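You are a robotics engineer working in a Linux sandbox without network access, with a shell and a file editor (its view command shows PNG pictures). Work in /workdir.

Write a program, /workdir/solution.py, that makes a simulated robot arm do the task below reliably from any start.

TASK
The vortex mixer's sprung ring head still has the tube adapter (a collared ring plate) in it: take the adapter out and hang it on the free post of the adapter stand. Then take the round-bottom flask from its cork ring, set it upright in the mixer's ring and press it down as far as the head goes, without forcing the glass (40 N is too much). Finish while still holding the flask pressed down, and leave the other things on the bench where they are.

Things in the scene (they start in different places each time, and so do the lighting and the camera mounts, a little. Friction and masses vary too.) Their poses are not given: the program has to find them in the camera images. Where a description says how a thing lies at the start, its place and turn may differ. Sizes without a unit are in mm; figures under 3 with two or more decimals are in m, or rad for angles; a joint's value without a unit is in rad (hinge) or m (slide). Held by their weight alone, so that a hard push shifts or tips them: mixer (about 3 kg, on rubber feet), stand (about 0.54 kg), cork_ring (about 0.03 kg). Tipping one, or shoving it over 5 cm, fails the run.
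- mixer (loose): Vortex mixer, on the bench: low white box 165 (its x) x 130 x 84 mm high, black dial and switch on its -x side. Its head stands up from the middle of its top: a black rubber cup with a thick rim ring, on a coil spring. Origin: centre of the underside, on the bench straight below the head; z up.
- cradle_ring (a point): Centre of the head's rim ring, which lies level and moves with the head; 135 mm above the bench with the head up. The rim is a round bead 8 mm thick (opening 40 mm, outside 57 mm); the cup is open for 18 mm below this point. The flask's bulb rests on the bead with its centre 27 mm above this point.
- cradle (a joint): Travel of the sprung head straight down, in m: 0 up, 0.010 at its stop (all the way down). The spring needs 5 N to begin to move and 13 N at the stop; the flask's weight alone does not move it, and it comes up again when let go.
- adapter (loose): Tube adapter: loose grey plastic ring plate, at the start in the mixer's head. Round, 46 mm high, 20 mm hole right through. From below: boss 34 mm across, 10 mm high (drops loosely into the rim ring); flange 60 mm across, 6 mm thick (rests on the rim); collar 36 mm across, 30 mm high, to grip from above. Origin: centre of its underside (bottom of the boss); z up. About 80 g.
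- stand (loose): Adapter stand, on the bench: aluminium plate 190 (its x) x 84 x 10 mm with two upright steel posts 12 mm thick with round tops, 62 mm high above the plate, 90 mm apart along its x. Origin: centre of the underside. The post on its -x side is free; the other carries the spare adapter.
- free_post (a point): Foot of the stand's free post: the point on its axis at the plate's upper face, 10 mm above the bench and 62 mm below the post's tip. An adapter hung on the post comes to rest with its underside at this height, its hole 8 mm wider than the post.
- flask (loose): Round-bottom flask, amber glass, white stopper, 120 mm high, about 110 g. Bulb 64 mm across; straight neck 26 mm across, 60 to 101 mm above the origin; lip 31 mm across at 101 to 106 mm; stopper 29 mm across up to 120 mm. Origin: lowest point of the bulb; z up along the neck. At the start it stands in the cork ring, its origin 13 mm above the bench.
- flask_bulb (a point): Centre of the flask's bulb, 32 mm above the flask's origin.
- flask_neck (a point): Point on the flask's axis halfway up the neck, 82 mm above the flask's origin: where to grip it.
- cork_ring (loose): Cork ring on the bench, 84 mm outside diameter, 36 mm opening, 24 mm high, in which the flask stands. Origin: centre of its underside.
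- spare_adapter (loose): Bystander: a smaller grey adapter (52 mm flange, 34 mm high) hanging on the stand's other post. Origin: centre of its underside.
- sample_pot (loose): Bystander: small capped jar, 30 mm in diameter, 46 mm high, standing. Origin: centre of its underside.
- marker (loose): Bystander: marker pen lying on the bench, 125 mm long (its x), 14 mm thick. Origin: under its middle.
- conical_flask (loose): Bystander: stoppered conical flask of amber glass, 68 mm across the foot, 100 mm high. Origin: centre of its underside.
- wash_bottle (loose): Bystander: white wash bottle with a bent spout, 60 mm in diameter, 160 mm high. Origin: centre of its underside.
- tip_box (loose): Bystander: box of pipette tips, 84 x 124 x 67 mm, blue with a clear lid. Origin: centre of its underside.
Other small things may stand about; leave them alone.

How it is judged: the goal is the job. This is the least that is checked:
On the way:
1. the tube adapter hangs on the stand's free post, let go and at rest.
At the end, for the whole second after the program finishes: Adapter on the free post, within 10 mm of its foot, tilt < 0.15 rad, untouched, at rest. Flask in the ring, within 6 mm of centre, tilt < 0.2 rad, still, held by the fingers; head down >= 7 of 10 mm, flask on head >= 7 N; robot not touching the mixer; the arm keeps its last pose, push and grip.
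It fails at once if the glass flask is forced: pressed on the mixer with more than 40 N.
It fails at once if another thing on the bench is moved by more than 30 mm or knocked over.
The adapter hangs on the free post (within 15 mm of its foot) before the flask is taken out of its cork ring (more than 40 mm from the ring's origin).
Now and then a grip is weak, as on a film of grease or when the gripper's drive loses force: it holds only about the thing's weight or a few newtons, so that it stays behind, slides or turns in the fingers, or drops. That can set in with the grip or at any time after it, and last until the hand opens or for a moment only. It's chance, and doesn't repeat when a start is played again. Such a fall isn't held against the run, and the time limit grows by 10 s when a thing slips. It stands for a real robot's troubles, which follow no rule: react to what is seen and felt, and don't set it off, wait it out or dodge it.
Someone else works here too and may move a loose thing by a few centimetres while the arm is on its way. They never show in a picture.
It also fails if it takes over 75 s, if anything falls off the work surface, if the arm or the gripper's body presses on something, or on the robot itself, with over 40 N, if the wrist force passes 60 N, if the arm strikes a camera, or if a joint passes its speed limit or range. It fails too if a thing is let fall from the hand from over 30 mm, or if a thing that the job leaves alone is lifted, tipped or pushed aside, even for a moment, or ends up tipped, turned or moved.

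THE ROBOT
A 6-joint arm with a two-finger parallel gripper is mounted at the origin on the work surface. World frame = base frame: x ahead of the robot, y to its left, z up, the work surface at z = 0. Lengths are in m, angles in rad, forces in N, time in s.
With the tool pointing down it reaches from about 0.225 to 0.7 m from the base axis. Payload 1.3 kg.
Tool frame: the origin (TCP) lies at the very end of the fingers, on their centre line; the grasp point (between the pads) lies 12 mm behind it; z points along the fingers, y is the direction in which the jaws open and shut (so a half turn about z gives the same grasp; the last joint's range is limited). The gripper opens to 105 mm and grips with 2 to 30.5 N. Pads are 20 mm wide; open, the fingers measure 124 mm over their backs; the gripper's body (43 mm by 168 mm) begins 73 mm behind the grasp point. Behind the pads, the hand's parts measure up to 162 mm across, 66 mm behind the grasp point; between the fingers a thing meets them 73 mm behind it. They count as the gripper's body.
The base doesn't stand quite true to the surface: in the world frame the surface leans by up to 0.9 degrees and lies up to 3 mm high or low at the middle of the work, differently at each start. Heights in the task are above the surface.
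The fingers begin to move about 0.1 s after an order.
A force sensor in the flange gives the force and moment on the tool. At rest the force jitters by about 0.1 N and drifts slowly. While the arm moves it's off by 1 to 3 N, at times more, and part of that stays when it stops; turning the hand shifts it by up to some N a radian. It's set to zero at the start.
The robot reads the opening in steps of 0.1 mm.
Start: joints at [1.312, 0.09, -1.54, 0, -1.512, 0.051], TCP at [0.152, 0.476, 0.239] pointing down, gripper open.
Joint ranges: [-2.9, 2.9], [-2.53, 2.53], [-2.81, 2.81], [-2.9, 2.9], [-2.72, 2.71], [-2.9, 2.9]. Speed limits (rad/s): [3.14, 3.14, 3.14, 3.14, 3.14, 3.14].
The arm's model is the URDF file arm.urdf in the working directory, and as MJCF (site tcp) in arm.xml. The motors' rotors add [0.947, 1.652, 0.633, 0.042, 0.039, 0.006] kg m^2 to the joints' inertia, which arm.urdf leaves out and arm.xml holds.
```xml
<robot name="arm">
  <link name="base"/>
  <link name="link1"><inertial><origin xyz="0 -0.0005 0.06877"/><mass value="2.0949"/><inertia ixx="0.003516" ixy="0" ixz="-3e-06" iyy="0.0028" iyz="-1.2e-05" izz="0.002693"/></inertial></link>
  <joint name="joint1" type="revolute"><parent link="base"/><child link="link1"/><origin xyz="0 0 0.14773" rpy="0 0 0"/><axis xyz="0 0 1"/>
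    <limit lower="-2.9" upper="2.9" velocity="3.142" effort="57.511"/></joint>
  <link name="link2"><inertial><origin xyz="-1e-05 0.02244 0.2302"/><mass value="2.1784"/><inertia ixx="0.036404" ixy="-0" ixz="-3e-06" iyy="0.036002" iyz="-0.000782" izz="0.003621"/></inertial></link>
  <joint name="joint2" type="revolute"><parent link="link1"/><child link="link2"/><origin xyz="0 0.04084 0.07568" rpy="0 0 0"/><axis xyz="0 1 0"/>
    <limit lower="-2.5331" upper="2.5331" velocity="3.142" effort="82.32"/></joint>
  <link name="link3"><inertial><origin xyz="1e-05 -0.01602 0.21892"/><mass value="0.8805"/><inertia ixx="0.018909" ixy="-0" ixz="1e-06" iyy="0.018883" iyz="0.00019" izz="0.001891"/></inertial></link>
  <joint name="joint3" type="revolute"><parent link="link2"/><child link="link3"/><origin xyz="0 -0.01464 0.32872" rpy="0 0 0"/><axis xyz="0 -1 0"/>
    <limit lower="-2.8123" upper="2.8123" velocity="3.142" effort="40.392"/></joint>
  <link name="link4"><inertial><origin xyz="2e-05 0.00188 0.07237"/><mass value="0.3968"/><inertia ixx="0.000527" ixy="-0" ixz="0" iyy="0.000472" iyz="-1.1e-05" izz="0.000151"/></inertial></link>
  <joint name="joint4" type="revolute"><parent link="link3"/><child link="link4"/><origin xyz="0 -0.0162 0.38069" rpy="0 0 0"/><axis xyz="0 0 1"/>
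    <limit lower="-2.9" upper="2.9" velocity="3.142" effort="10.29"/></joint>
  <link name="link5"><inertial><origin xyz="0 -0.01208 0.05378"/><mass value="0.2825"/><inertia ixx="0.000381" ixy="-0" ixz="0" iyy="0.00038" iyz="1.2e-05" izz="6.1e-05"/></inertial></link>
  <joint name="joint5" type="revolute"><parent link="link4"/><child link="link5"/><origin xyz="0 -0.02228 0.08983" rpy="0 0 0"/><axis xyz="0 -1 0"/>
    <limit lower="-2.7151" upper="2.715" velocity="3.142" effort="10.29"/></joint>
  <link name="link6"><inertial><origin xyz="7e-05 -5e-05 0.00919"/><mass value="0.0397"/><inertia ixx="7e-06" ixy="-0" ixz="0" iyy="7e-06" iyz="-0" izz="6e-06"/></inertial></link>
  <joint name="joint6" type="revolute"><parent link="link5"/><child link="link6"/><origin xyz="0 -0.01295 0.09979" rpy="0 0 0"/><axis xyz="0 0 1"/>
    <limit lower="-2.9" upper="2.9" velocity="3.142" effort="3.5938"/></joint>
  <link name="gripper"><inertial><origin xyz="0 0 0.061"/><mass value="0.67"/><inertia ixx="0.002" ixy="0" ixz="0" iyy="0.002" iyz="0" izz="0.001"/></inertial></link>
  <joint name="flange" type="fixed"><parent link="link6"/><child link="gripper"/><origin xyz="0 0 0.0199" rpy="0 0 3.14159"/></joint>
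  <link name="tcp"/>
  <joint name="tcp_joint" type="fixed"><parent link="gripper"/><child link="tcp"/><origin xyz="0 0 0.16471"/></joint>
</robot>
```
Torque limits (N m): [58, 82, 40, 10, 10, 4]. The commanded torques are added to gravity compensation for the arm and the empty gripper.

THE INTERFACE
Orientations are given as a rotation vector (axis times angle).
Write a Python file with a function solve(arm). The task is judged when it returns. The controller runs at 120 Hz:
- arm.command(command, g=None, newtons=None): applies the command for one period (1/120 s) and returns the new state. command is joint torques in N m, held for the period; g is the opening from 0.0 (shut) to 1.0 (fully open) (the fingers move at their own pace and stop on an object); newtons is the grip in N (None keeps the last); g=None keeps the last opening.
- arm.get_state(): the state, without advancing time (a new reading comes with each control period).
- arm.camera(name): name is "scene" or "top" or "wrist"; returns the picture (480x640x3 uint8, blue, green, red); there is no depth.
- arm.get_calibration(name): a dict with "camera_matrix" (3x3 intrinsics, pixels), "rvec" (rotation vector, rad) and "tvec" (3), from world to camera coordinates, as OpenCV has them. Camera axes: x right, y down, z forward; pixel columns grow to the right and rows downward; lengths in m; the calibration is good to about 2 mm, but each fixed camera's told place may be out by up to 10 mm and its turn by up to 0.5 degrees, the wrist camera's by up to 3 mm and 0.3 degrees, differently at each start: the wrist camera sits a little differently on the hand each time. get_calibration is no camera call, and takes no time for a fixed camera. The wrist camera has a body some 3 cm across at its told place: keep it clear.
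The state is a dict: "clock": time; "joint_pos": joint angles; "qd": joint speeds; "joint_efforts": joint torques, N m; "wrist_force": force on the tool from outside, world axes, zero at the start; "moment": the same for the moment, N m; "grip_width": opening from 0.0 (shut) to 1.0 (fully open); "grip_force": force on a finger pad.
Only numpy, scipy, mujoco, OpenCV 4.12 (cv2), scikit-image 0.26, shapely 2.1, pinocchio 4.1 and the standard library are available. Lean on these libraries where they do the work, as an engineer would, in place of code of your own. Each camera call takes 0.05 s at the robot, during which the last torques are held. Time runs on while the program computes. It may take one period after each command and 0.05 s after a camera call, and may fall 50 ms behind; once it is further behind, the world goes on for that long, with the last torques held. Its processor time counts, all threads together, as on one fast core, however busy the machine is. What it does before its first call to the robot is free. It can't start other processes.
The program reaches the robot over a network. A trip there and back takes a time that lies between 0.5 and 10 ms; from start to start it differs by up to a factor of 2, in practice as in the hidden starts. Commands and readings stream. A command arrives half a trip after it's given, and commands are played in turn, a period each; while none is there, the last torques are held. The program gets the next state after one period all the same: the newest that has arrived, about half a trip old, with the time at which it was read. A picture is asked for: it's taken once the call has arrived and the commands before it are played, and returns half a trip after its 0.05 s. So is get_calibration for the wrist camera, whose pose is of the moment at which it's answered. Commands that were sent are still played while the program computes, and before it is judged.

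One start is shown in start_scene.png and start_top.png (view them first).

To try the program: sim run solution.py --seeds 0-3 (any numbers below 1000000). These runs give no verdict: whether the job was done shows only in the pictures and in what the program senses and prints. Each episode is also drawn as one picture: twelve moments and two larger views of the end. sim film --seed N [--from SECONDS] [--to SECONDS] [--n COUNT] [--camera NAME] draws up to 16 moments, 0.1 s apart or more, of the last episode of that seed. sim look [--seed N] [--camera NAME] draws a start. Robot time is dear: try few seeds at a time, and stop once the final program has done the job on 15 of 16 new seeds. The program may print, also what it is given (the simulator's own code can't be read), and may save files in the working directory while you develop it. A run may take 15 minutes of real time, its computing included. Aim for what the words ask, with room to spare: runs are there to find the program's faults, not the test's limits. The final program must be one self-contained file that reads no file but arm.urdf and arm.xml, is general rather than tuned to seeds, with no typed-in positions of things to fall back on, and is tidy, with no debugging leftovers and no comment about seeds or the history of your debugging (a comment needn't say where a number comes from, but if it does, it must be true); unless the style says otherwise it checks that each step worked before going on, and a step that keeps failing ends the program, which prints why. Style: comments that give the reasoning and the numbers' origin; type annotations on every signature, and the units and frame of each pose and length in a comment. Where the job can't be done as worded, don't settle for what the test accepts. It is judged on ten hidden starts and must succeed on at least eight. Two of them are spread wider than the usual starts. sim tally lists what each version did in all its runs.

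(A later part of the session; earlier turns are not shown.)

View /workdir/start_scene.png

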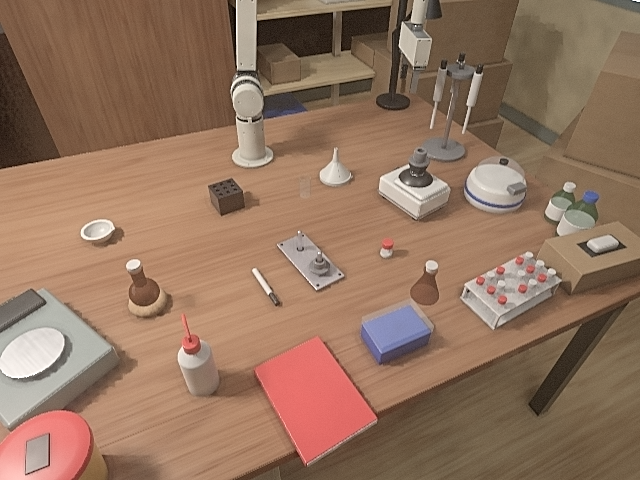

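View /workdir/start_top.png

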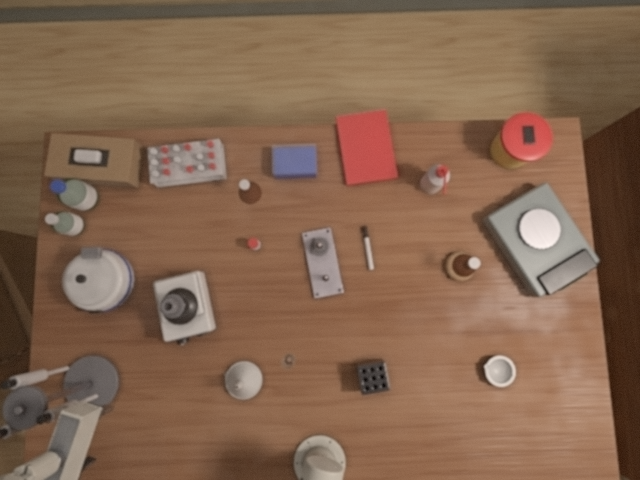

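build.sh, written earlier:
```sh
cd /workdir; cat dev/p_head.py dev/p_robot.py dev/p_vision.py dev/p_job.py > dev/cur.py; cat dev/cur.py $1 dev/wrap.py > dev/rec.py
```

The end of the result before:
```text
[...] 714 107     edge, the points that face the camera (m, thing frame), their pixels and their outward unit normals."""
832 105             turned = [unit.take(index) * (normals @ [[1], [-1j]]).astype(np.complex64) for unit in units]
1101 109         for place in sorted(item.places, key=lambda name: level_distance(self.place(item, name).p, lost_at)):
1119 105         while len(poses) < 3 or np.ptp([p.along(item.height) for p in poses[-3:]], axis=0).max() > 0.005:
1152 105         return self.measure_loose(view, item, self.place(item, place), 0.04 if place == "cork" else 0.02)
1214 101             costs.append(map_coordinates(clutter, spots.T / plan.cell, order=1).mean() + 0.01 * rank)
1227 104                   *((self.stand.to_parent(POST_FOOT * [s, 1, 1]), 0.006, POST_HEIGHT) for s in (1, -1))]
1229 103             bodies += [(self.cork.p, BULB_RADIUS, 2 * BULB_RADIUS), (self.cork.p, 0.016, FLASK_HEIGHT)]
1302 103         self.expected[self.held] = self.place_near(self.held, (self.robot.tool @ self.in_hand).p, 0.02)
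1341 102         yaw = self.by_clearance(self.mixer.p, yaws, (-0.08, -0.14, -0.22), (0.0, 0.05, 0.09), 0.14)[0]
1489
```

```bash
cd /workdir && PYTHONPATH=dev python - <<'E'
from ed import *
sub(V,"RIM_HEIGHT = 0.135           # m, mixer frame: centre of the head's rim ring, head up\n","RIM_HEIGHT = 0.135           # m, mixer frame: centre of the head's rim ring, head up\n")
sub(V,"ADAPTER_SEAT = 0.129         # m, mixer frame: rim + half its 8 mm bead - the 10 mm boss\nFLASK_SEAT = 0.130           # m, mixer frame: rim + 27 mm to the bulb's centre - its radius\n",
"ADAPTER_SEAT = RIM_HEIGHT + 0.004 - 0.010      # m, mixer frame: + half the bead - the boss\nFLASK_SEAT = RIM_HEIGHT + 0.027 - 0.032        # m, mixer frame: + to the bulb's centre - radius\n")
sub(V,'''            inside, border = (part / part.sum() for part in (beyond < 0, abs(beyond - 0.008) < 0.008))
            scores.append(cv2.filter2D(pale, -1, inside - border) * cv2.filter2D(grey, -1, inside) ** 2)
''','''            inside, border = beyond < 0, (beyond > 0) & (beyond < 0.016)
            filled = cv2.filter2D(grey, -1, inside / inside.sum())
            contrast = cv2.filter2D(pale, -1, inside / inside.sum() - border / border.sum())
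            scores.append(contrast * filled ** 2)
''')
sub(V,'''        def light(x: float, radii: Sequence[float]) -> Array:
''','''        def light(x: float, radii: Sequence[float]) -> Array:
            """Light on circles just above the plate, about a point on its x axis (all m)."""
''')
sub(V,'''        plus, minus = (np.median(np.abs(light(x, [0.012, 0.016, 0.02]) - bare)) for x in (0.045, -0.045))
''','''        plus, minus = (np.median(np.abs(light(x, [0.012, 0.016, 0.02]) - bare))
                       for x in (-POST_FOOT[0], POST_FOOT[0]))
''')
sub(V,'''    """Each edge of a thing at the world pose `pose`, seen from the world pose `camera`: the
    edge, the points that face the camera (m, thing frame), their pixels and their outward unit normals."""''','''    """Each edge of a thing at the world pose `pose`, seen from the world pose `camera`: the
    edge, its visible points (m, thing frame), their pixels and their outward unit normals."""''')
sub(V,'''            turned = [unit.take(index) * (normals @ [[1], [-1j]]).astype(np.complex64) for unit in units]
''','''            onto_normal = (normals @ [[1], [-1j]]).astype(np.complex64)
            turned = [unit.take(index) * onto_normal for unit in units]
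''')
sub(V,'''    def camera(self) -> Pose:
''','''    def camera(self) -> Pose:
        """World pose of the camera."""
''')
sub(V,'''    def is_clear(self, pixels: Array) -> Array:
''','''    def is_clear(self, pixels: Array) -> Array:
        """Which of the pixel positions (column, row) are in the picture and not masked."""
''')
sub(V,'''    def poses(x: Array) -> tuple[Pose, Pose]:
''','''    def poses(x: Array) -> tuple[Pose, Pose]:
        """The thing's world pose and the mount, `x` standard deviations from the guesses."""
''')
sub(V,'''    lamps' strength and tint drop out. Every map runs from 0 (no) to 1 (yes), except `cork`.
''','''    lamps' strength and tint drop out. Every map runs from 0 (no) to 1 (yes), except `cork`.
    The colour limits were read from pictures; radii and heights (m) follow the things' sizes.
''')
sub(V,'''        # Side by side, their centres are still half of each one's width apart: 0.107 m.
''','''        # Even touching, plate and housing have their centres 42 + 65 mm apart.
''')
sub(H,'''    def __matmul__(self, child: Pose) -> Pose:
''','''    def __matmul__(self, child: Pose) -> Pose:
        """The pose `child`, given in this frame, in the parent frame."""
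''')
sub(H,'''    def inverse(self) -> Pose:
''','''    def inverse(self) -> Pose:
        """The parent's pose in this frame."""
''')
sub(H,'''    def to_parent(self, points: Array) -> Array:
''','''    def to_parent(self, points: Array) -> Array:
        """Points (m) of this frame, in the parent frame."""
''')
sub(H,'''    def to_local(self, points: Array) -> Array:
''','''    def to_local(self, points: Array) -> Array:
        """Points (m) of the parent frame, in this frame."""
''')
sub(H,'''    def shifted(self, offset: Array) -> Pose:
''','''    def shifted(self, offset: Array) -> Pose:
        """Shifted by `offset` (m, parent axes)."""
''')
sub(H,'''    def axes(axis: Array, jaws: Array) -> Array:
''','''    def axes(axis: Array, jaws: Array) -> Array:
        """Axes with z along `axis`, and y as near to `jaws` as that allows."""
''')
sub(Rb,'''    def clock(self) -> float:
''','''    def clock(self) -> float:
        """Time (s) of the latest reading."""
''')
sub(J,'''        for place in sorted(item.places, key=lambda name: level_distance(self.place(item, name).p, lost_at)):
''','''        for place in sorted(item.places,
                            key=lambda name: level_distance(self.place(item, name).p, lost_at)):
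''')
sub(J,'''        while len(poses) < 3 or np.ptp([p.along(item.height) for p in poses[-3:]], axis=0).max() > 0.005:
''','''        while (len(poses) < 3
               or np.ptp([pose.along(item.height) for pose in poses[-3:]], axis=0).max() > 0.005):
''')
sub(J,'''        return self.measure_loose(view, item, self.place(item, place), 0.04 if place == "cork" else 0.02)
''','''        span = 0.04 if place == "cork" else 0.02       # m: the cork is placed by colour alone
        return self.measure_loose(view, item, self.place(item, place), span)
''')
sub(J,'''            costs.append(map_coordinates(clutter, spots.T / plan.cell, order=1).mean() + 0.01 * rank)
''','''            covered = map_coordinates(clutter, spots.T / plan.cell, order=1).mean()
            costs.append(covered + 0.01 * rank)
''')
between(J,"        corners = [(x, y, -0.078)","        return not any(",'''        corners = [(x, y, -0.078) for x in (-0.022, 0.022) for y in (-0.084, 0.0, 0.084)]
        fingers = [(0.0, y, 0.0) for y in (-0.048, 0.048)]       # both m, tool frame
        points = np.vstack([tool.to_parent(np.array(corners + fingers)),
                            (tool @ self.mount).p - 0.015 * UP])
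        # Upright cylinders as (foot, radius, height) in m, world; the mixer's turn is not
        # known, so its housing counts with its half width.
        bodies = [(self.mixer.p, 0.065, DOME_HEIGHT), (self.mixer.p, 0.029, RIM_HEIGHT + 0.004)]
        bodies += [(self.stand.to_parent(POST_FOOT * [s, 1, 1]), 0.006, POST_HEIGHT)
                   for s in (1, -1)]
        if item is not ROUND_FLASK:
            bodies += [(self.cork.p, BULB_RADIUS, 2 * BULB_RADIUS),
                       (self.cork.p, 0.016, FLASK_HEIGHT)]
''')
sub(J,'''        self.expected[self.held] = self.place_near(self.held, (self.robot.tool @ self.in_hand).p, 0.02)
''','''        origin = (self.robot.tool @ self.in_hand).p
        self.expected[self.held] = self.place_near(self.held, origin, 0.02)
''')
sub(J,'''        yaw = self.by_clearance(self.mixer.p, yaws, (-0.08, -0.14, -0.22), (0.0, 0.05, 0.09), 0.14)[0]
''','''        yaw = self.by_clearance(self.mixer.p, yaws,
                                (-0.08, -0.14, -0.22), (0.0, 0.05, 0.09), 0.14)[0]
''')
sub(J,'''        robot.move(grasp.shifted(moved), 0.12, limit=7.0)
''','''        # Slowly, and with a light touch, in case the thing is no longer between the fingers.
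        robot.move(grasp.shifted(moved), 0.12, limit=7.0)
''')
sub(J,'''        robot.shift(0.02 * UP, 0.15)
''','''        robot.shift(0.02 * UP, 0.15)         # m: short of the 30 mm that would count as a fall
''')
sub(J,'''        robot.move(hand_for(target.shifted(0.007 * UP), self.in_hand, yaw), 0.12, limit=6.0)
''','''        # Heights seen are good to about 2 mm, so it feels from 7 mm above to 6 mm below.
        robot.move(hand_for(target.shifted(0.007 * UP), self.in_hand, yaw), 0.12, limit=6.0)
''')
sub(J,'''        offset = adapter.p - self.post.p
''','''        # The hole leaves 4 mm of play; the rest of the 8 mm is for the error of the fits.
        offset = adapter.p - self.post.p
''')
sub(J,'''            if not (15.0 < load() < 30.0 and''','''            # More force than the spring's 13 N shows that the head is at its stop; too much
            # travel, that the flask has slid up between the fingers.
            if not (15.0 < load() < 30.0 and''')
sub(J,'''        if level_distance((robot.tool @ self.in_hand).p, self.mixer.p) > 0.004:
''','''        # A flask that has just been gripped again in the ring is already lined up.
        if level_distance((robot.tool @ self.in_hand).p, self.mixer.p) > 0.004:
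''')
E
sh dev/build.sh dev/inj.py; python dev/lint.py
cat > /tmp/sw.py <<'E'
import sys; sys.path.insert(0,'dev')
from cur import *
import pickle,glob
cal=pickle.load(open(sorted(glob.glob('data/p0*'))[0],'rb'))['wrist'][0]
class A:
    s=dict(clock=0,joint_pos=np.array([1.312,.09,-1.54,0,-1.512,.051]),qd=np.zeros(6),wrist_force=np.zeros(3),grip_width=1)
    def get_state(a): return a.s
    def get_calibration(a,n): return cal
j=Job(A()); r=j.robot; log=[]
def tj(q): log.append(q); r.q_goal=q; r.goal=r.kinematics(q); A.s['joint_pos']=q
r.track_joints=tj; r.move(j.parked)
for p in ((.05,-.3),(.5,.4),(-.05,-.5),(.2,0),(.1,-.2),(.6,-.4),(.45,.45)):
    n=len(log); p=np.r_[p,.1]; j.travel(hand_down(p-.04*heading(bearing(p)),bearing(p))); Q=np.array(log[n:]); P=np.array([r.kinematics(q).p for q in Q])
    print(p,'%.1fs'%(len(Q)/120),'rmin %.3f zmin %.3f'%(np.hypot(P[:,0],P[:,1]).min(),P[:,2].min()),np.abs(np.diff(Q,axis=0)).max()*120,Q[-1].round(2))
E
python /tmp/sw.py
```

```text
nodoc __init__; nodoc __init__; 
unused ['annotations', '__matmul__', 'disableflags']
1519
[ 0.05 -0.3   0.1 ] 3.4s rmin 0.264 zmin 0.210 1.666977881720788 [-1.31 -0.68 -2.22 -0.   -1.6   0.1 ]
[0.5 0.4 0.1] 3.8s rmin 0.264 zmin 0.210 1.6959096018829678 [ 0.72  0.41 -1.23 -0.   -1.51  0.04]
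[-0.05 -0.5   0.1 ] 5.0s rmin 0.462 zmin 0.210 1.4023079456567267 [-1.62 -0.02 -1.71  0.   -1.45  0.05]
[0.2 0.  0.1] 3.5s rmin 0.230 zmin 0.210 1.4463691055368222 [ 0.11 -0.82 -2.29  0.   -1.67  0.11]
[ 0.1 -0.2  0.1] 1.4s rmin 0.230 zmin 0.210 1.6945631039451459 [-1.   -0.82 -2.29  0.   -1.67  0.11]
[ 0.6 -0.4  0.1] 2.9s rmin 0.230 zmin 0.210 0.9740379264111976 [-0.55  0.69 -0.84  0.   -1.61  0.04]
[0.45 0.45 0.1 ] 3.2s rmin 0.490 zmin 0.210 0.9516991127092089 [ 0.83  0.39 -1.24  0.   -1.5   0.04]
```

```bash
cd /workdir && echo '[{"item":"adapter","kind":"drop","dist":0,"len":0.25},{"item":"flask","kind":"drop","dist":0,"len":0.25}]' > dev/inj.json; sim run dev/rec.py --seeds 17-18
```

```text
seed 17: ran (39.83 s, 2.66 s of it while the program computed)
  peaks (forces smoothed over 0.04 s; joint_speed as a share of its limit): {'wrist_N': 19.79, 'joint_speed': 0.54}
  printed:
    INJECT {'item': 'adapter', 'kind': 'drop', 'dist': 0, 'len': 0.25} t=9.9 [ 0.639 -0.054  0.152]
    11.2 s, move_adapter: a weak grip on the adapter: it slid by 20 mm
    INJECT {'item': 'flask', 'kind': 'drop', 'dist': 0, 'len': 0.25} t=26.3 [ 0.446 -0.385  0.077]
    27.6 s, move_flask: a weak grip on the flask: it slid by 20 mm
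    Pressed: 20.6 N, 10.8 mm of travel, 0.4 mm off centre, tilt 0.00 rad.
    38.5 s: adapter hung up, flask held down in the mixer's head.
    saved data/r225023534.pkl
seed 18: ran (46.74 s, 3.32 s of it while the program computed)
  peaks (forces smoothed over 0.04 s; joint_speed as a share of its limit): {'wrist_N': 19.01, 'joint_speed': 0.54}
  printed:
    INJECT {'item': 'adapter', 'kind': 'drop', 'dist': 0, 'len': 0.25} t=9.7 [ 0.478 -0.026  0.151]
    11.1 s, move_adapter: a weak grip on the adapter: it slid by 19 mm
    INJECT {'item': 'flask', 'kind': 'drop', 'dist': 0, 'len': 0.25} t=27.3 [ 0.499 -0.271  0.081]
    28.8 s, move_flask: a weak grip on the flask: it slid by 21 mm
    38.1 s, move_flask: the flask has slid in the fingers, and is gripped again in the ring
    Pressed: 20.8 N, 10.7 mm of travel, 0.9 mm off centre, tilt 0.00 rad.
    45.4 s: adapter hung up, flask held down in the mixer's head.
    saved data/r225077631.pkl
seed 17 drawn, picture: /workdir/pics/film_32_17.png
seed 18 drawn, picture: /workdir/pics/film_32_18.png
2 run
```

```bash
cd /workdir && cp dev/cur.py solution.py && sim run solution.py --seeds 1000-1003
```

```text
seed 1000: ran (33.18 s, 1.52 s of it while the program computed)
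  peaks (forces smoothed over 0.04 s; joint_speed as a share of its limit): {'wrist_N': 19.32, 'joint_speed': 0.54}
  printed:
    Pressed: 21.1 N, 10.9 mm of travel, 0.4 mm off centre, tilt 0.02 rad.
    31.9 s: adapter hung up, flask held down in the mixer's head.
seed 1001: ran (30.89 s, 1.44 s of it while the program computed)
  peaks (forces smoothed over 0.04 s; joint_speed as a share of its limit): {'wrist_N': 19.52, 'joint_speed': 0.54}
  printed:
    Pressed: 20.5 N, 10.6 mm of travel, 0.6 mm off centre, tilt 0.00 rad.
    29.6 s: adapter hung up, flask held down in the mixer's head.
seed 1002: ran (41.68 s, 1.77 s of it while the program computed)
  peaks (forces smoothed over 0.04 s; joint_speed as a share of its limit): {'wrist_N': 19.69, 'joint_speed': 0.54}
  printed:
    12.3 s, move_adapter: a weak grip on the adapter: it slid by 0 mm
    29.2 s, move_flask: a weak grip on the flask: it slid by 0 mm
    Pressed: 19.6 N, 10.5 mm of travel, 0.7 mm off centre, tilt 0.00 rad.
    40.4 s: adapter hung up, flask held down in the mixer's head.
seed 1003: ran (30.87 s, 1.44 s of it while the program computed)
  peaks (forces smoothed over 0.04 s; joint_speed as a share of its limit): {'wrist_N': 18.57, 'joint_speed': 0.54}
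  printed:
    Pressed: 19.4 N, 10.7 mm of travel, 0.4 mm off centre, tilt 0.00 rad.
    29.6 s: adapter hung up, flask held down in the mixer's head.
seed 1000 drawn, picture: /workdir/pics/film_36_1000.png
seed 1001 drawn, picture: /workdir/pics/film_36_1001.png
seed 1002 drawn, picture: /workdir/pics/film_36_1002.png
seed 1003 drawn, picture: /workdir/pics/film_36_1003.png
4 run
```

```bash
cd /workdir && sh dev/build.sh && sim run dev/rec.py --seeds 1002 && python dev/press.py $(ls -t data/r*.pkl | head -1)
```

View /workdir/pics/film_36_1002.png

```text
seed 1002: ran (31.24 s, 1.37 s of it while the program computed)
  peaks (forces smoothed over 0.04 s; joint_speed as a share of its limit): {'wrist_N': 19.02, 'joint_speed': 0.54}
  printed:
    Pressed: 21.2 N, 10.7 mm of travel, 0.5 mm off centre, tilt 0.00 rad.
    29.9 s: adapter hung up, flask held down in the mixer's head.
    saved data/r225369787.pkl
seed 1002 drawn, picture: /workdir/pics/film_37_1002.png
1 run
data/r225369787.pkl
 t [-111.7 -107.5 -103.3  -99.2  -95.   -90.8  -86.7  -82.5  -78.3  -74.2  -70.   -65.8  -61.7  -57.5  -53.3  -49.2  -45.   -40.8  -36.7  -32.5  -28.3  -24.2  -20.    -3.3]
 F [12.2 12.9 11.7 12.4 12.3 12.3 13.9 13.4 15.1 16.4 18.  18.3 19.8 19.6 20.  19.6 19.9 19.7 19.9 19.5 19.7 19.7 19.9 19.6]
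 z [99.6 85.  60.4 61.8 26.8 31.3 21.1 19.8 16.8 12.3  7.3  4.  -0.7  0.2  0.8  0.1 -0.7 -0.3 -0.1  0.1  0.6 -1.1 -0.1  1. ]
 grip 10.7-17.2 30.0 35.035979440319814 35.035979440319814
 grip 22.6-29.9 30.0 28.767561393489437 28.767561393489437
 moves []
```

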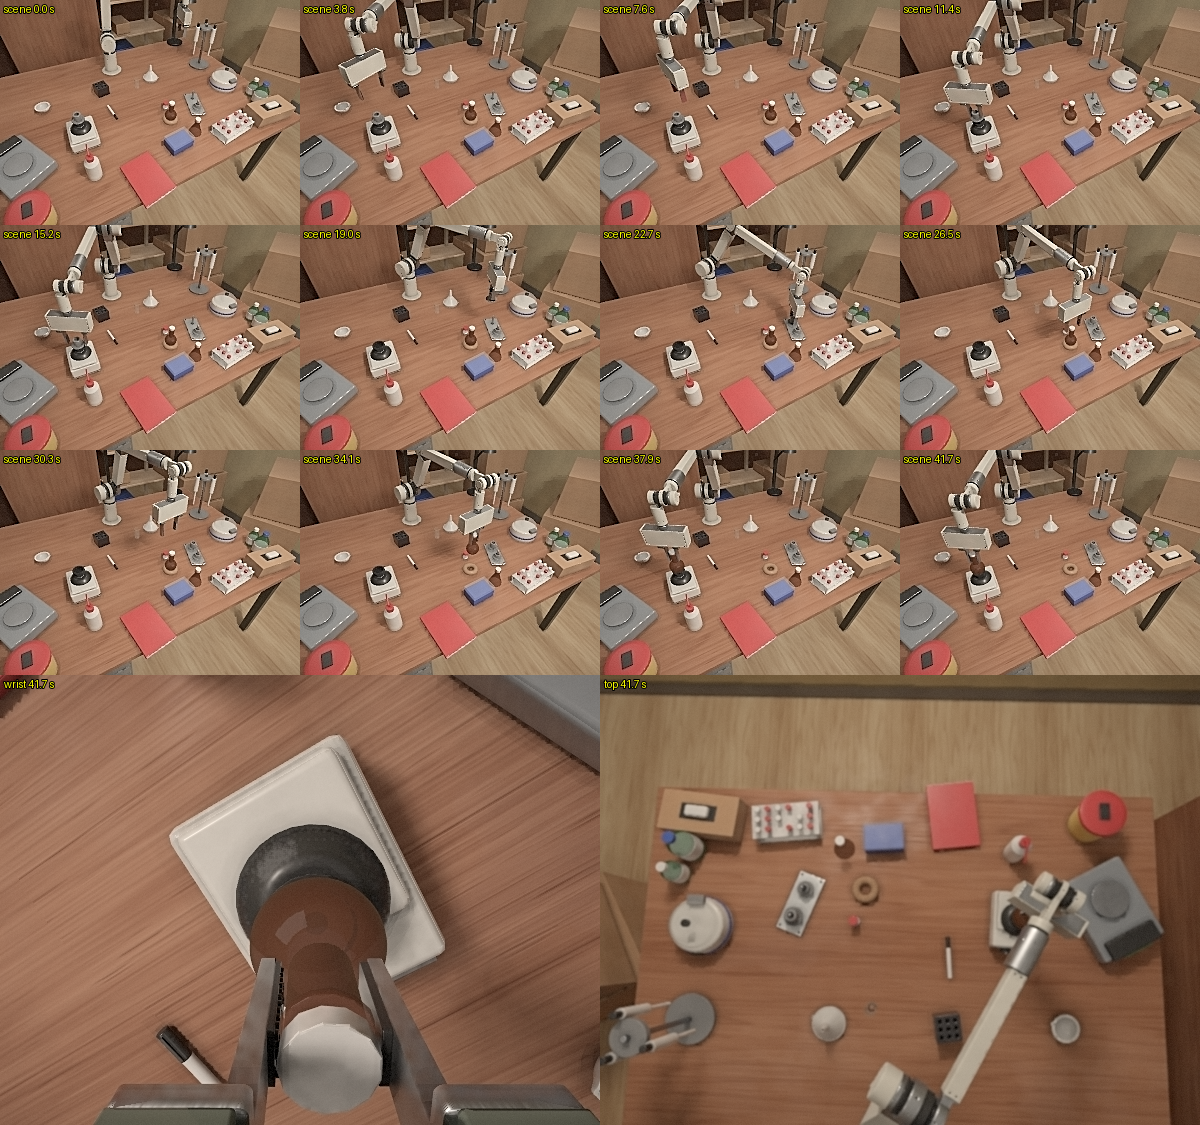

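```bash
cd /workdir && PYTHONPATH=dev python - <<'E'
from ed import *
sub(J,'''        if slip > SLIP or robot.state["grip_force"] < 0.6 * GRIP_FORCE:''','''        force = robot.state["grip_force"]
        if slip > SLIP or force < FIRM_GRIP:''')
sub(J,'''raise Setback(f"a weak grip on the {item.name}: it slid by {slip * 1e3:.0f} mm")''','''raise Setback(f"a weak grip on the {item.name}: {force:.0f} N, "
                          f"and it slid by {slip * 1e3:.0f} mm")''')
sub(J,"or force < 0.6 * GRIP_FORCE:","or force < FIRM_GRIP:")
sub(J,'''and robot.state["grip_force"] > 0.6 * GRIP_FORCE):''','''and grip > FIRM_GRIP):''')
sub(J,'''            report = (f"{load():.1f} N, {travel * 1e3:.1f} mm of travel, "
''','''            grip = robot.state["grip_force"]
            report = (f"{load():.1f} N, {travel * 1e3:.1f} mm of travel, grip {grip:.0f} N, "
''')
sub(J,'''                    and off_centre < 0.005 and flask.tilt < 0.12
                    and grip > FIRM_GRIP):''','''                    and off_centre < 0.005 and flask.tilt < 0.12 and grip > FIRM_GRIP):''')
sub(J,"PRESS_FORCE = 20.0 ","FIRM_GRIP = 0.6 * GRIP_FORCE     # N; a pad reading less means that the drive has lost force\nPRESS_FORCE = 20.0 ")
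E
sh dev/build.sh; python dev/lint.py; python - <<'E'
import pickle,glob,numpy as np
for fn in sorted(glob.glob('data/r2*.pkl')):
    try: R=pickle.load(open(fn,'rb'))
    except Exception: continue
    out=[]
    for sh in ('MIXER','STAND'):
        F=[f for f in R['fits'] if f['shape']==sh]
        if not F: continue
        last=F[0]['guess'][0]
        for f in F:
            if f['support']>.85:
                d=np.linalg.norm((f['pose'][0]-last)[:2]); last=f['pose'][0]
                if d>.015: out.append((sh,f['v'][-1],int(d*1e3)))
    F=[f for f in R['fits'] if f['shape']=='FLASK' and f['support']>.8]
    if F:
        i=F[0]['v'][-1]; c=R['views'][i][2]; h=c[1].T@(F[0]['pose'][0]-c[0]); out.append(('flask',(h[:2]*1e3).round().tolist()))
    print(fn,out)
E
```

```text
nodoc __init__; nodoc __init__; 
unused ['__matmul__', 'annotations', 'disableflags']
1522
data/r220094904.pkl [('flask', [44.0, -0.0])]
data/r220697764.pkl [('STAND', 8, 16), ('flask', [51.0, 12.0])]
data/r220700223.pkl [('flask', [29.0, -3.0])]
data/r220700408.pkl [('flask', [39.0, -4.0])]
data/r220724229.pkl [('flask', [30.0, -5.0])]
data/r220948040.pkl [('flask', [37.0, -1.0])]
data/r220949453.pkl [('flask', [43.0, -2.0])]
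data/r220949980.pkl [('flask', [44.0, -2.0])]
data/r220959044.pkl [('flask', [45.0, -2.0])]
data/r221059178.pkl [('flask', [29.0, -3.0])]
data/r221070787.pkl [('flask', [38.0, -2.0])]
data/r221289510.pkl [('STAND', 8, 15)]
data/r221353235.pkl []
data/r221693315.pkl []
data/r221750371.pkl [('flask', [29.0, -3.0])]
data/r221951538.pkl [('flask', [35.0, -4.0])]
data/r221962631.pkl [('flask', [28.0, -0.0])]
data/r221964680.pkl [('flask', [45.0, -2.0])]
data/r223851726.pkl [('STAND', 8, 36), ('flask', [-8.0, -26.0])]
data/r224033864.pkl [('STAND', 8, 35), ('flask', [47.0, -54.0])]
data/r224236597.pkl [('flask', [34.0, 5.0])]
data/r224469987.pkl [('flask', [45.0, 5.0])]
data/r224533765.pkl [('flask', [45.0, 6.0])]
data/r224764546.pkl [('flask', [46.0, -2.0])]
data/r224771965.pkl [('flask', [31.0, 1.0])]
data/r225023534.pkl [('STAND', 12, 15), ('flask', [52.0, 2.0])]
data/r225077631.pkl [('flask', [39.0, 6.0])]
data/r225369787.pkl [('flask', [36.0, -7.0])]
```

```bash
cd /workdir && cat > dev/shift2.py <<'E'

# ---- dev: pretend things were moved after the first wrist look ----
_bo=Job.bring_over; _pk0=Job.pick; _rg=np.random.default_rng(); _done=set()
def _d():
    d=0.04*heading(_rg.uniform(0,6.28)); print('OFFSET',d.round(3)); return d
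def _bring(s,target,measure,*a):
    def m(view):
        measure(view)
        if ('b',s.held.name) not in _done:
            _done.add(('b',s.held.name))
            if s.held is TUBE_ADAPTER: s.stand=s.stand.nudged(np.r_[_d(),0,0,_rg.choice([-.25,.25])])
            else: s.mixer=s.mixer.shifted(_d())
    return _bo(s,target,m,*a)
def _pick(s,item,pose):
    if item.name not in _done:
        _done.add(item.name); d=_d(); pose=pose.shifted(d)
        if item is ROUND_FLASK: s.cork=s.cork.shifted(d)
        else: s.mixer=s.mixer.shifted(d)
    return _pk0(s,item,pose)
Job.bring_over=_bring; Job.pick=_pick
E
sh dev/build.sh dev/shift2.py; sim run dev/rec.py --seeds 19-21
```

```text
seed 19: ran (61.37 s, 11.41 s of it while the program computed)
  peaks (forces smoothed over 0.04 s; joint_speed as a share of its limit): {'wrist_N': 6.96, 'joint_speed': 0.54}
  printed:
    OFFSET [-0.001 -0.04   0.   ]
    OFFSET [0.006 0.04  0.   ]
    OFFSET [-0.04   0.002  0.   ]
    OFFSET [0.04  0.003 0.   ]
    34.6 s, move_flask: the press is not right: 7.7 N, 10.3 mm of travel, grip 29 N, 2.7 mm off centre, tilt 0.01 rad
    39.1 s, move_flask: the flask is not to be seen where it was
    45.9 s, move_flask: the flask is not to be seen where it was
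    52.6 s, move_flask: the flask is not to be seen where it was
    59.2 s, move_flask: the flask is not to be seen where it was
    Giving up: move_flask failed 5 times, last because the flask is not to be seen where it was.
    saved data/r225668539.pkl
seed 20: ran (34.58 s, 3.11 s of it while the program computed)
  peaks (forces smoothed over 0.04 s; joint_speed as a share of its limit): {'wrist_N': 19.74, 'joint_speed': 0.54}
  printed:
    OFFSET [-0.04  -0.003  0.   ]
    OFFSET [0.038 0.012 0.   ]
    OFFSET [-0.03   0.026  0.   ]
    OFFSET [-0.019 -0.035  0.   ]
    Pressed: 20.9 N, 10.7 mm of travel, grip 30 N, 1.2 mm off centre, tilt 0.00 rad.
    33.3 s: adapter hung up, flask held down in the mixer's head.
    saved data/r225545487.pkl
seed 21: ran (42.43 s, 4.1 s of it while the program computed)
  peaks (forces smoothed over 0.04 s; joint_speed as a share of its limit): {'wrist_N': 18.69, 'joint_speed': 0.54}
  printed:
    OFFSET [-0.039  0.009  0.   ]
    OFFSET [ 0.027 -0.03   0.   ]
    OFFSET [-0.011  0.039  0.   ]
    OFFSET [-0.033 -0.022  0.   ]
    33.8 s, move_flask: the press is not right: 9.6 N, 18.1 mm of travel, grip 33 N, 0.6 mm off centre, tilt 0.03 rad
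    Pressed: 19.8 N, 10.8 mm of travel, grip 30 N, 1.7 mm off centre, tilt 0.00 rad.
    41.1 s: adapter hung up, flask held down in the mixer's head.
    saved data/r225593549.pkl
seed 19 drawn, picture: /workdir/pics/film_40_19.png
seed 20 drawn, picture: /workdir/pics/film_40_20.png
seed 21 drawn, picture: /workdir/pics/film_40_21.png
3 run
```

```bash
cd /workdir && python dev/show.py data/r225668539.pkl 14 25 | awk '$1>=13 && $1<=22'; python dev/pl.py data/r225668539.pkl 30 35 12
```

View /tmp/m.png

```text
13 t=18.2 STAND sup 1.00 [625.   30.3  -2.2] d [ 0.4  0.4 -0.3] axis [0. 0.] tool [ -6.3  45.5 121.5] 
13 t=18.2 ADAPTER sup 0.82 [584.6  50.2   6.6] d [ 0.4  0.9 -1.2] axis [-12.3 -17.7] tool [ -3.1   0.5 112.9] 
14 t=20.4 FLASK sup 0.99 [ 402.6 -246.2    7. ] d [ 0.6 -0.2 -6. ] axis [-5.  -6.3] tool [ 36.   16.7 226. ] 
15 t=21.4 FLASK sup 0.00 [ 363.5 -244.5    6.6] d [ 0.8 -0.4 -0.4] axis [1.7 0.6] tool [  0.9   0.1 140.6] 
15 t=21.4 FLASK sup 0.89 [ 402.8 -245.7    6.3] d [ 0.6  0.2 -0.7] axis [-9.8 -7.9] tool [ 34.1 -21.  141.1] 
15 t=21.4 FLASK sup 0.66 [ 401.7 -215.5   12.4] d [-0.5  1.   4.4] axis [   4.9 -269.5] tool [ 16.2 -45.4 135.1] 
15 t=21.4 FLASK sup 0.61 [ 378.8 -257.5    8.9] d [1.4 3.2 1. ] axis [195.5  93.7] tool [ 20.8   2.2 138.3] 
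15 t=21.4 FLASK sup 0.57 [ 375.8 -202.9   18.2] d [ 2.9 -7.9  7.2] axis [ 221.7 -375.1] tool [-12.3 -41.4 129.3] 
15 t=21.4 FLASK sup 0.69 [ 373.4 -234.8   12.2] d [-2.2 -3.6  4.3] axis [ 242.7 -106.6] tool [  3.7 -13.6 135.1] 
16 t=22.6 FLASK sup 0.99 [ 402.5 -245.6    5.7] d [-0.4  0.1 -0.6] axis [-13.6  -5.8] tool [ -0.1   0.  140.6] 
17 t=23.9 FLASK sup 0.95 [ 402.5 -245.6    6.9] d [-0.  -0.   1.2] axis [-15.   -5.2] tool [ 0.4 -0.2 69. ] 
18 t=24.7 FLASK sup 0.91 [ 402.5 -245.4   25.7] d [ 0.1  0.4 -0.2] axis [-17.1  -9.8] tool [ 0.2 -0.3 69.2] 
19 t=28.0 FLASK sup 0.91 [480.  258.7 180.4] d [0.3 0.4 0.4] axis [-2.9 -5.3] tool [ 0.7 -0.4 68.6] 
19 t=28.0 MIXER sup 0.14 [502.8 270.5  -0.2] d [-3.5 -1.9  0.1] axis [0. 0.] tool [ 27.4  -0.2 249.1] 
19 t=28.0 MIXER sup 1.00 [507.8 312.3  -0.3] d [-0.4 -0.5 -0. ] axis [0. 0.] tool [ 51.6 -34.6 249. ] 
20 t=29.0 FLASK sup 0.86 [544.9 319.2 146.4] d [-2.8  4.1 -3.2] axis [ 29.7 -41.1] tool [-0.1 -5.2 72.2] 
20 t=29.0 MIXER sup 0.22 [546.5 313.9  -0.9] d [-1.3 -1.3 -0.5] axis [0. 0.] tool [ -0.3  -0.  219.5] 
20 t=29.0 MIXER sup 1.00 [506.6 312.4  -1.9] d [-2.8  0.  -1.6] axis [0. 0.] tool [-36.  -17.7 220.7] 
21 t=29.7 FLASK sup 0.94 [501.  309.1 145.2] d [-5.  -3.2 -2.8] axis [41.2 24.4] tool [-6.  -4.9 74.9] 
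21 t=29.7 MIXER sup 1.00 [507.4 312.2   0.8] d [ 0.8 -0.2  2.6] axis [0. 0.] tool [  1.6 -12.  219.2] 
22 t=30.2 FLASK sup 0.90 [509.2 313.1 151. ] d [1.9 1.  0.7] axis [-11.   -4.9] tool [-3.8 -4.8 74.3] 
22 t=30.2 MIXER sup 1.00 [507.6 312.4   1.6] d [0.1 0.2 0.9] axis [0. 0.] tool [-12.2 -12.3 223.3] 
30.01 [509.5 312.1 225. ] [ 0.4 -0.8 -1.8] [2. 2. 1.] 28.8 30.0
30.11 [510.1 312.3 225.5] [ 0.4 -0.9 -2.1] [1. 4. 1.] 28.8 30.0
30.34 [510.1 312.3 225.4] [ 1.  -0.1 -1. ] [1. 3. 0.] 28.8 30.0
30.44 [509.7 312.1 217. ] [ 0.  -0.5 -2.6] [1. 5. 1.] 28.8 30.0
30.54 [509.8 312.2 211.6] [ 0.7 -0.1 -2.5] [ 2.  4. -1.] 28.8 30.0
30.64 [509.8 312.3 211.8] [ 0.8  0.  -1.4] [ 1.  3. -0.] 28.8 30.0
30.74 [509.9 312.3 211.7] [ 0.8 -0.1 -0.6] [ 2.  2. -0.] 28.8 30.0
30.84 [509.9 312.3 210.2] [ 1.  -0.6 -0.9] [1. 4. 2.] 28.8 30.0
30.94 [509.9 312.3 208.8] [ 0.5 -0.9 -1.7] [1. 5. 1.] 28.8 30.0
31.04 [510.  312.4 207.6] [ 0.3 -0.6 -2. ] [2. 3. 1.] 28.8 30.0
31.14 [510.  312.4 206.7] [ 0.8  0.1 -2. ] [1. 3. 0.] 28.8 30.0
31.24 [510.1 312.5 205.8] [ 0.7 -0.2 -0. ] [-1.  6. -0.] 28.8 30.0
31.34 [509.9 312.3 205.5] [ 0.3 -0.   2.2] [-6.  8. -1.] 28.8 30.0
31.44 [509.  311.7 203.4] [ 0.3 -0.6  1.1] [-9.  7. -1.] 28.8 30.0
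31.54 [508.7 311.4 201.7] [ 0.7 -0.3  2.1] [-12.   7.  -1.] 28.8 30.0
31.64 [508.9 311.6 200.4] [ 0.6 -0.9  2.5] [-11.   9.  -1.] 28.8 30.0
31.74 [509.1 311.7 199. ] [-0.2 -0.7  3. ] [-10.   9.  -2.] 28.8 30.0
31.84 [509.1 311.8 197.7] [-0.4 -0.2  2. ] [-9.  8. -1.] 28.8 30.0
31.94 [509.2 311.9 196.6] [ 0.7 -0.2  2.5] [-7. 10. -1.] 28.8 30.0
32.04 [509.4 312.  195.3] [0.7 0.7 0.4] [-4.  8. -1.] 28.7 30.0
32.14 [509.2 313.8 194.1] [-0.9  2.4  0.3] [55. 50.  6.] 25.7 29.5
32.24 [508.9 314.1 193.7] [-1.7  2.   3.5] [55. 62.  7.] 25.7 29.5
32.34 [508.8 314.  192.7] [-1.8  2.3  4.6] [57. 53.  8.] 25.7 29.4
32.44 [508.8 314.  191.2] [-2.7  1.9  5.5] [58. 52.  8.] 25.7 29.3
32.54 [508.5 314.2 190.5] [-2.   0.5  6.2] [15. 28.  2.] 25.7 29.3
32.64 [508.5 314.3 190.4] [-2.1 -0.   5.9] [11. 20.  3.] 25.7 29.3
32.74 [508.5 314.2 190.4] [-2.   0.3  5.6] [12. 20.  2.] 25.7 29.3
32.84 [508.5 314.3 190.4] [-2.1  0.4  5.9] [11. 20.  3.] 25.7 29.3
33.57 [508.5 314.2 190.4] [-1.8  0.4  5.5] [11. 20.  2.] 25.7 29.3
33.67 [508.4 314.2 190.9] [-0.9  0.1  6.3] [17.  8.  4.] 25.7 29.2
33.77 [508.4 314.2 191.3] [-0.8  0.5  4.4] [18.  7.  4.] 25.7 29.2
33.87 [508.4 314.2 192.3] [-0.2  0.7  4. ] [19.  8.  3.] 25.7 29.2
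33.97 [508.4 314.2 193.5] [0.4 0.7 0.6] [20.  5.  2.] 25.7 29.4
34.07 [508.4 314.2 193.6] [ 0.6  0.3 -0.9] [19.  7.  2.] 25.7 29.4
34.17 [508.4 314.2 193.6] [ 0.6  0.5 -1. ] [17.  6.  2.] 25.7 29.4
34.27 [508.4 314.1 193.6] [ 1.1 -0.1 -1.6] [-1. -1. -0.] 38.2 0.0
34.37 [508.4 314.1 193.5] [ 1.  -0.1 -1.4] [-0.  0.  0.] 59.8 0.0
34.47 [508.4 314.2 193.5] [ 0.8 -0.  -1.6] [0. 2. 0.] 73.0 0.0
34.57 [508.4 314.1 193.5] [ 1.3  0.  -1.5] [ 1.  1. -0.] 74.8 0.0
34.67 [508.4 314.2 194. ] [ 1.   0.2 -3.8] [1. 3. 0.] 75.0 0.0
34.77 [508.8 314.3 207.2] [ 0.7 -0.8 -0.4] [ 1.  1. -0.] 75.0 0.0
34.87 [508.5 314.1 209.6] [ 0.6  0.3 -2.3] [ 0.  2. -1.] 75.0 0.0
34.97 [506.6 313.3 216.5] [ 1.1  0.1 -2.5] [ 4.  1. -0.] 75.0 0.0
```

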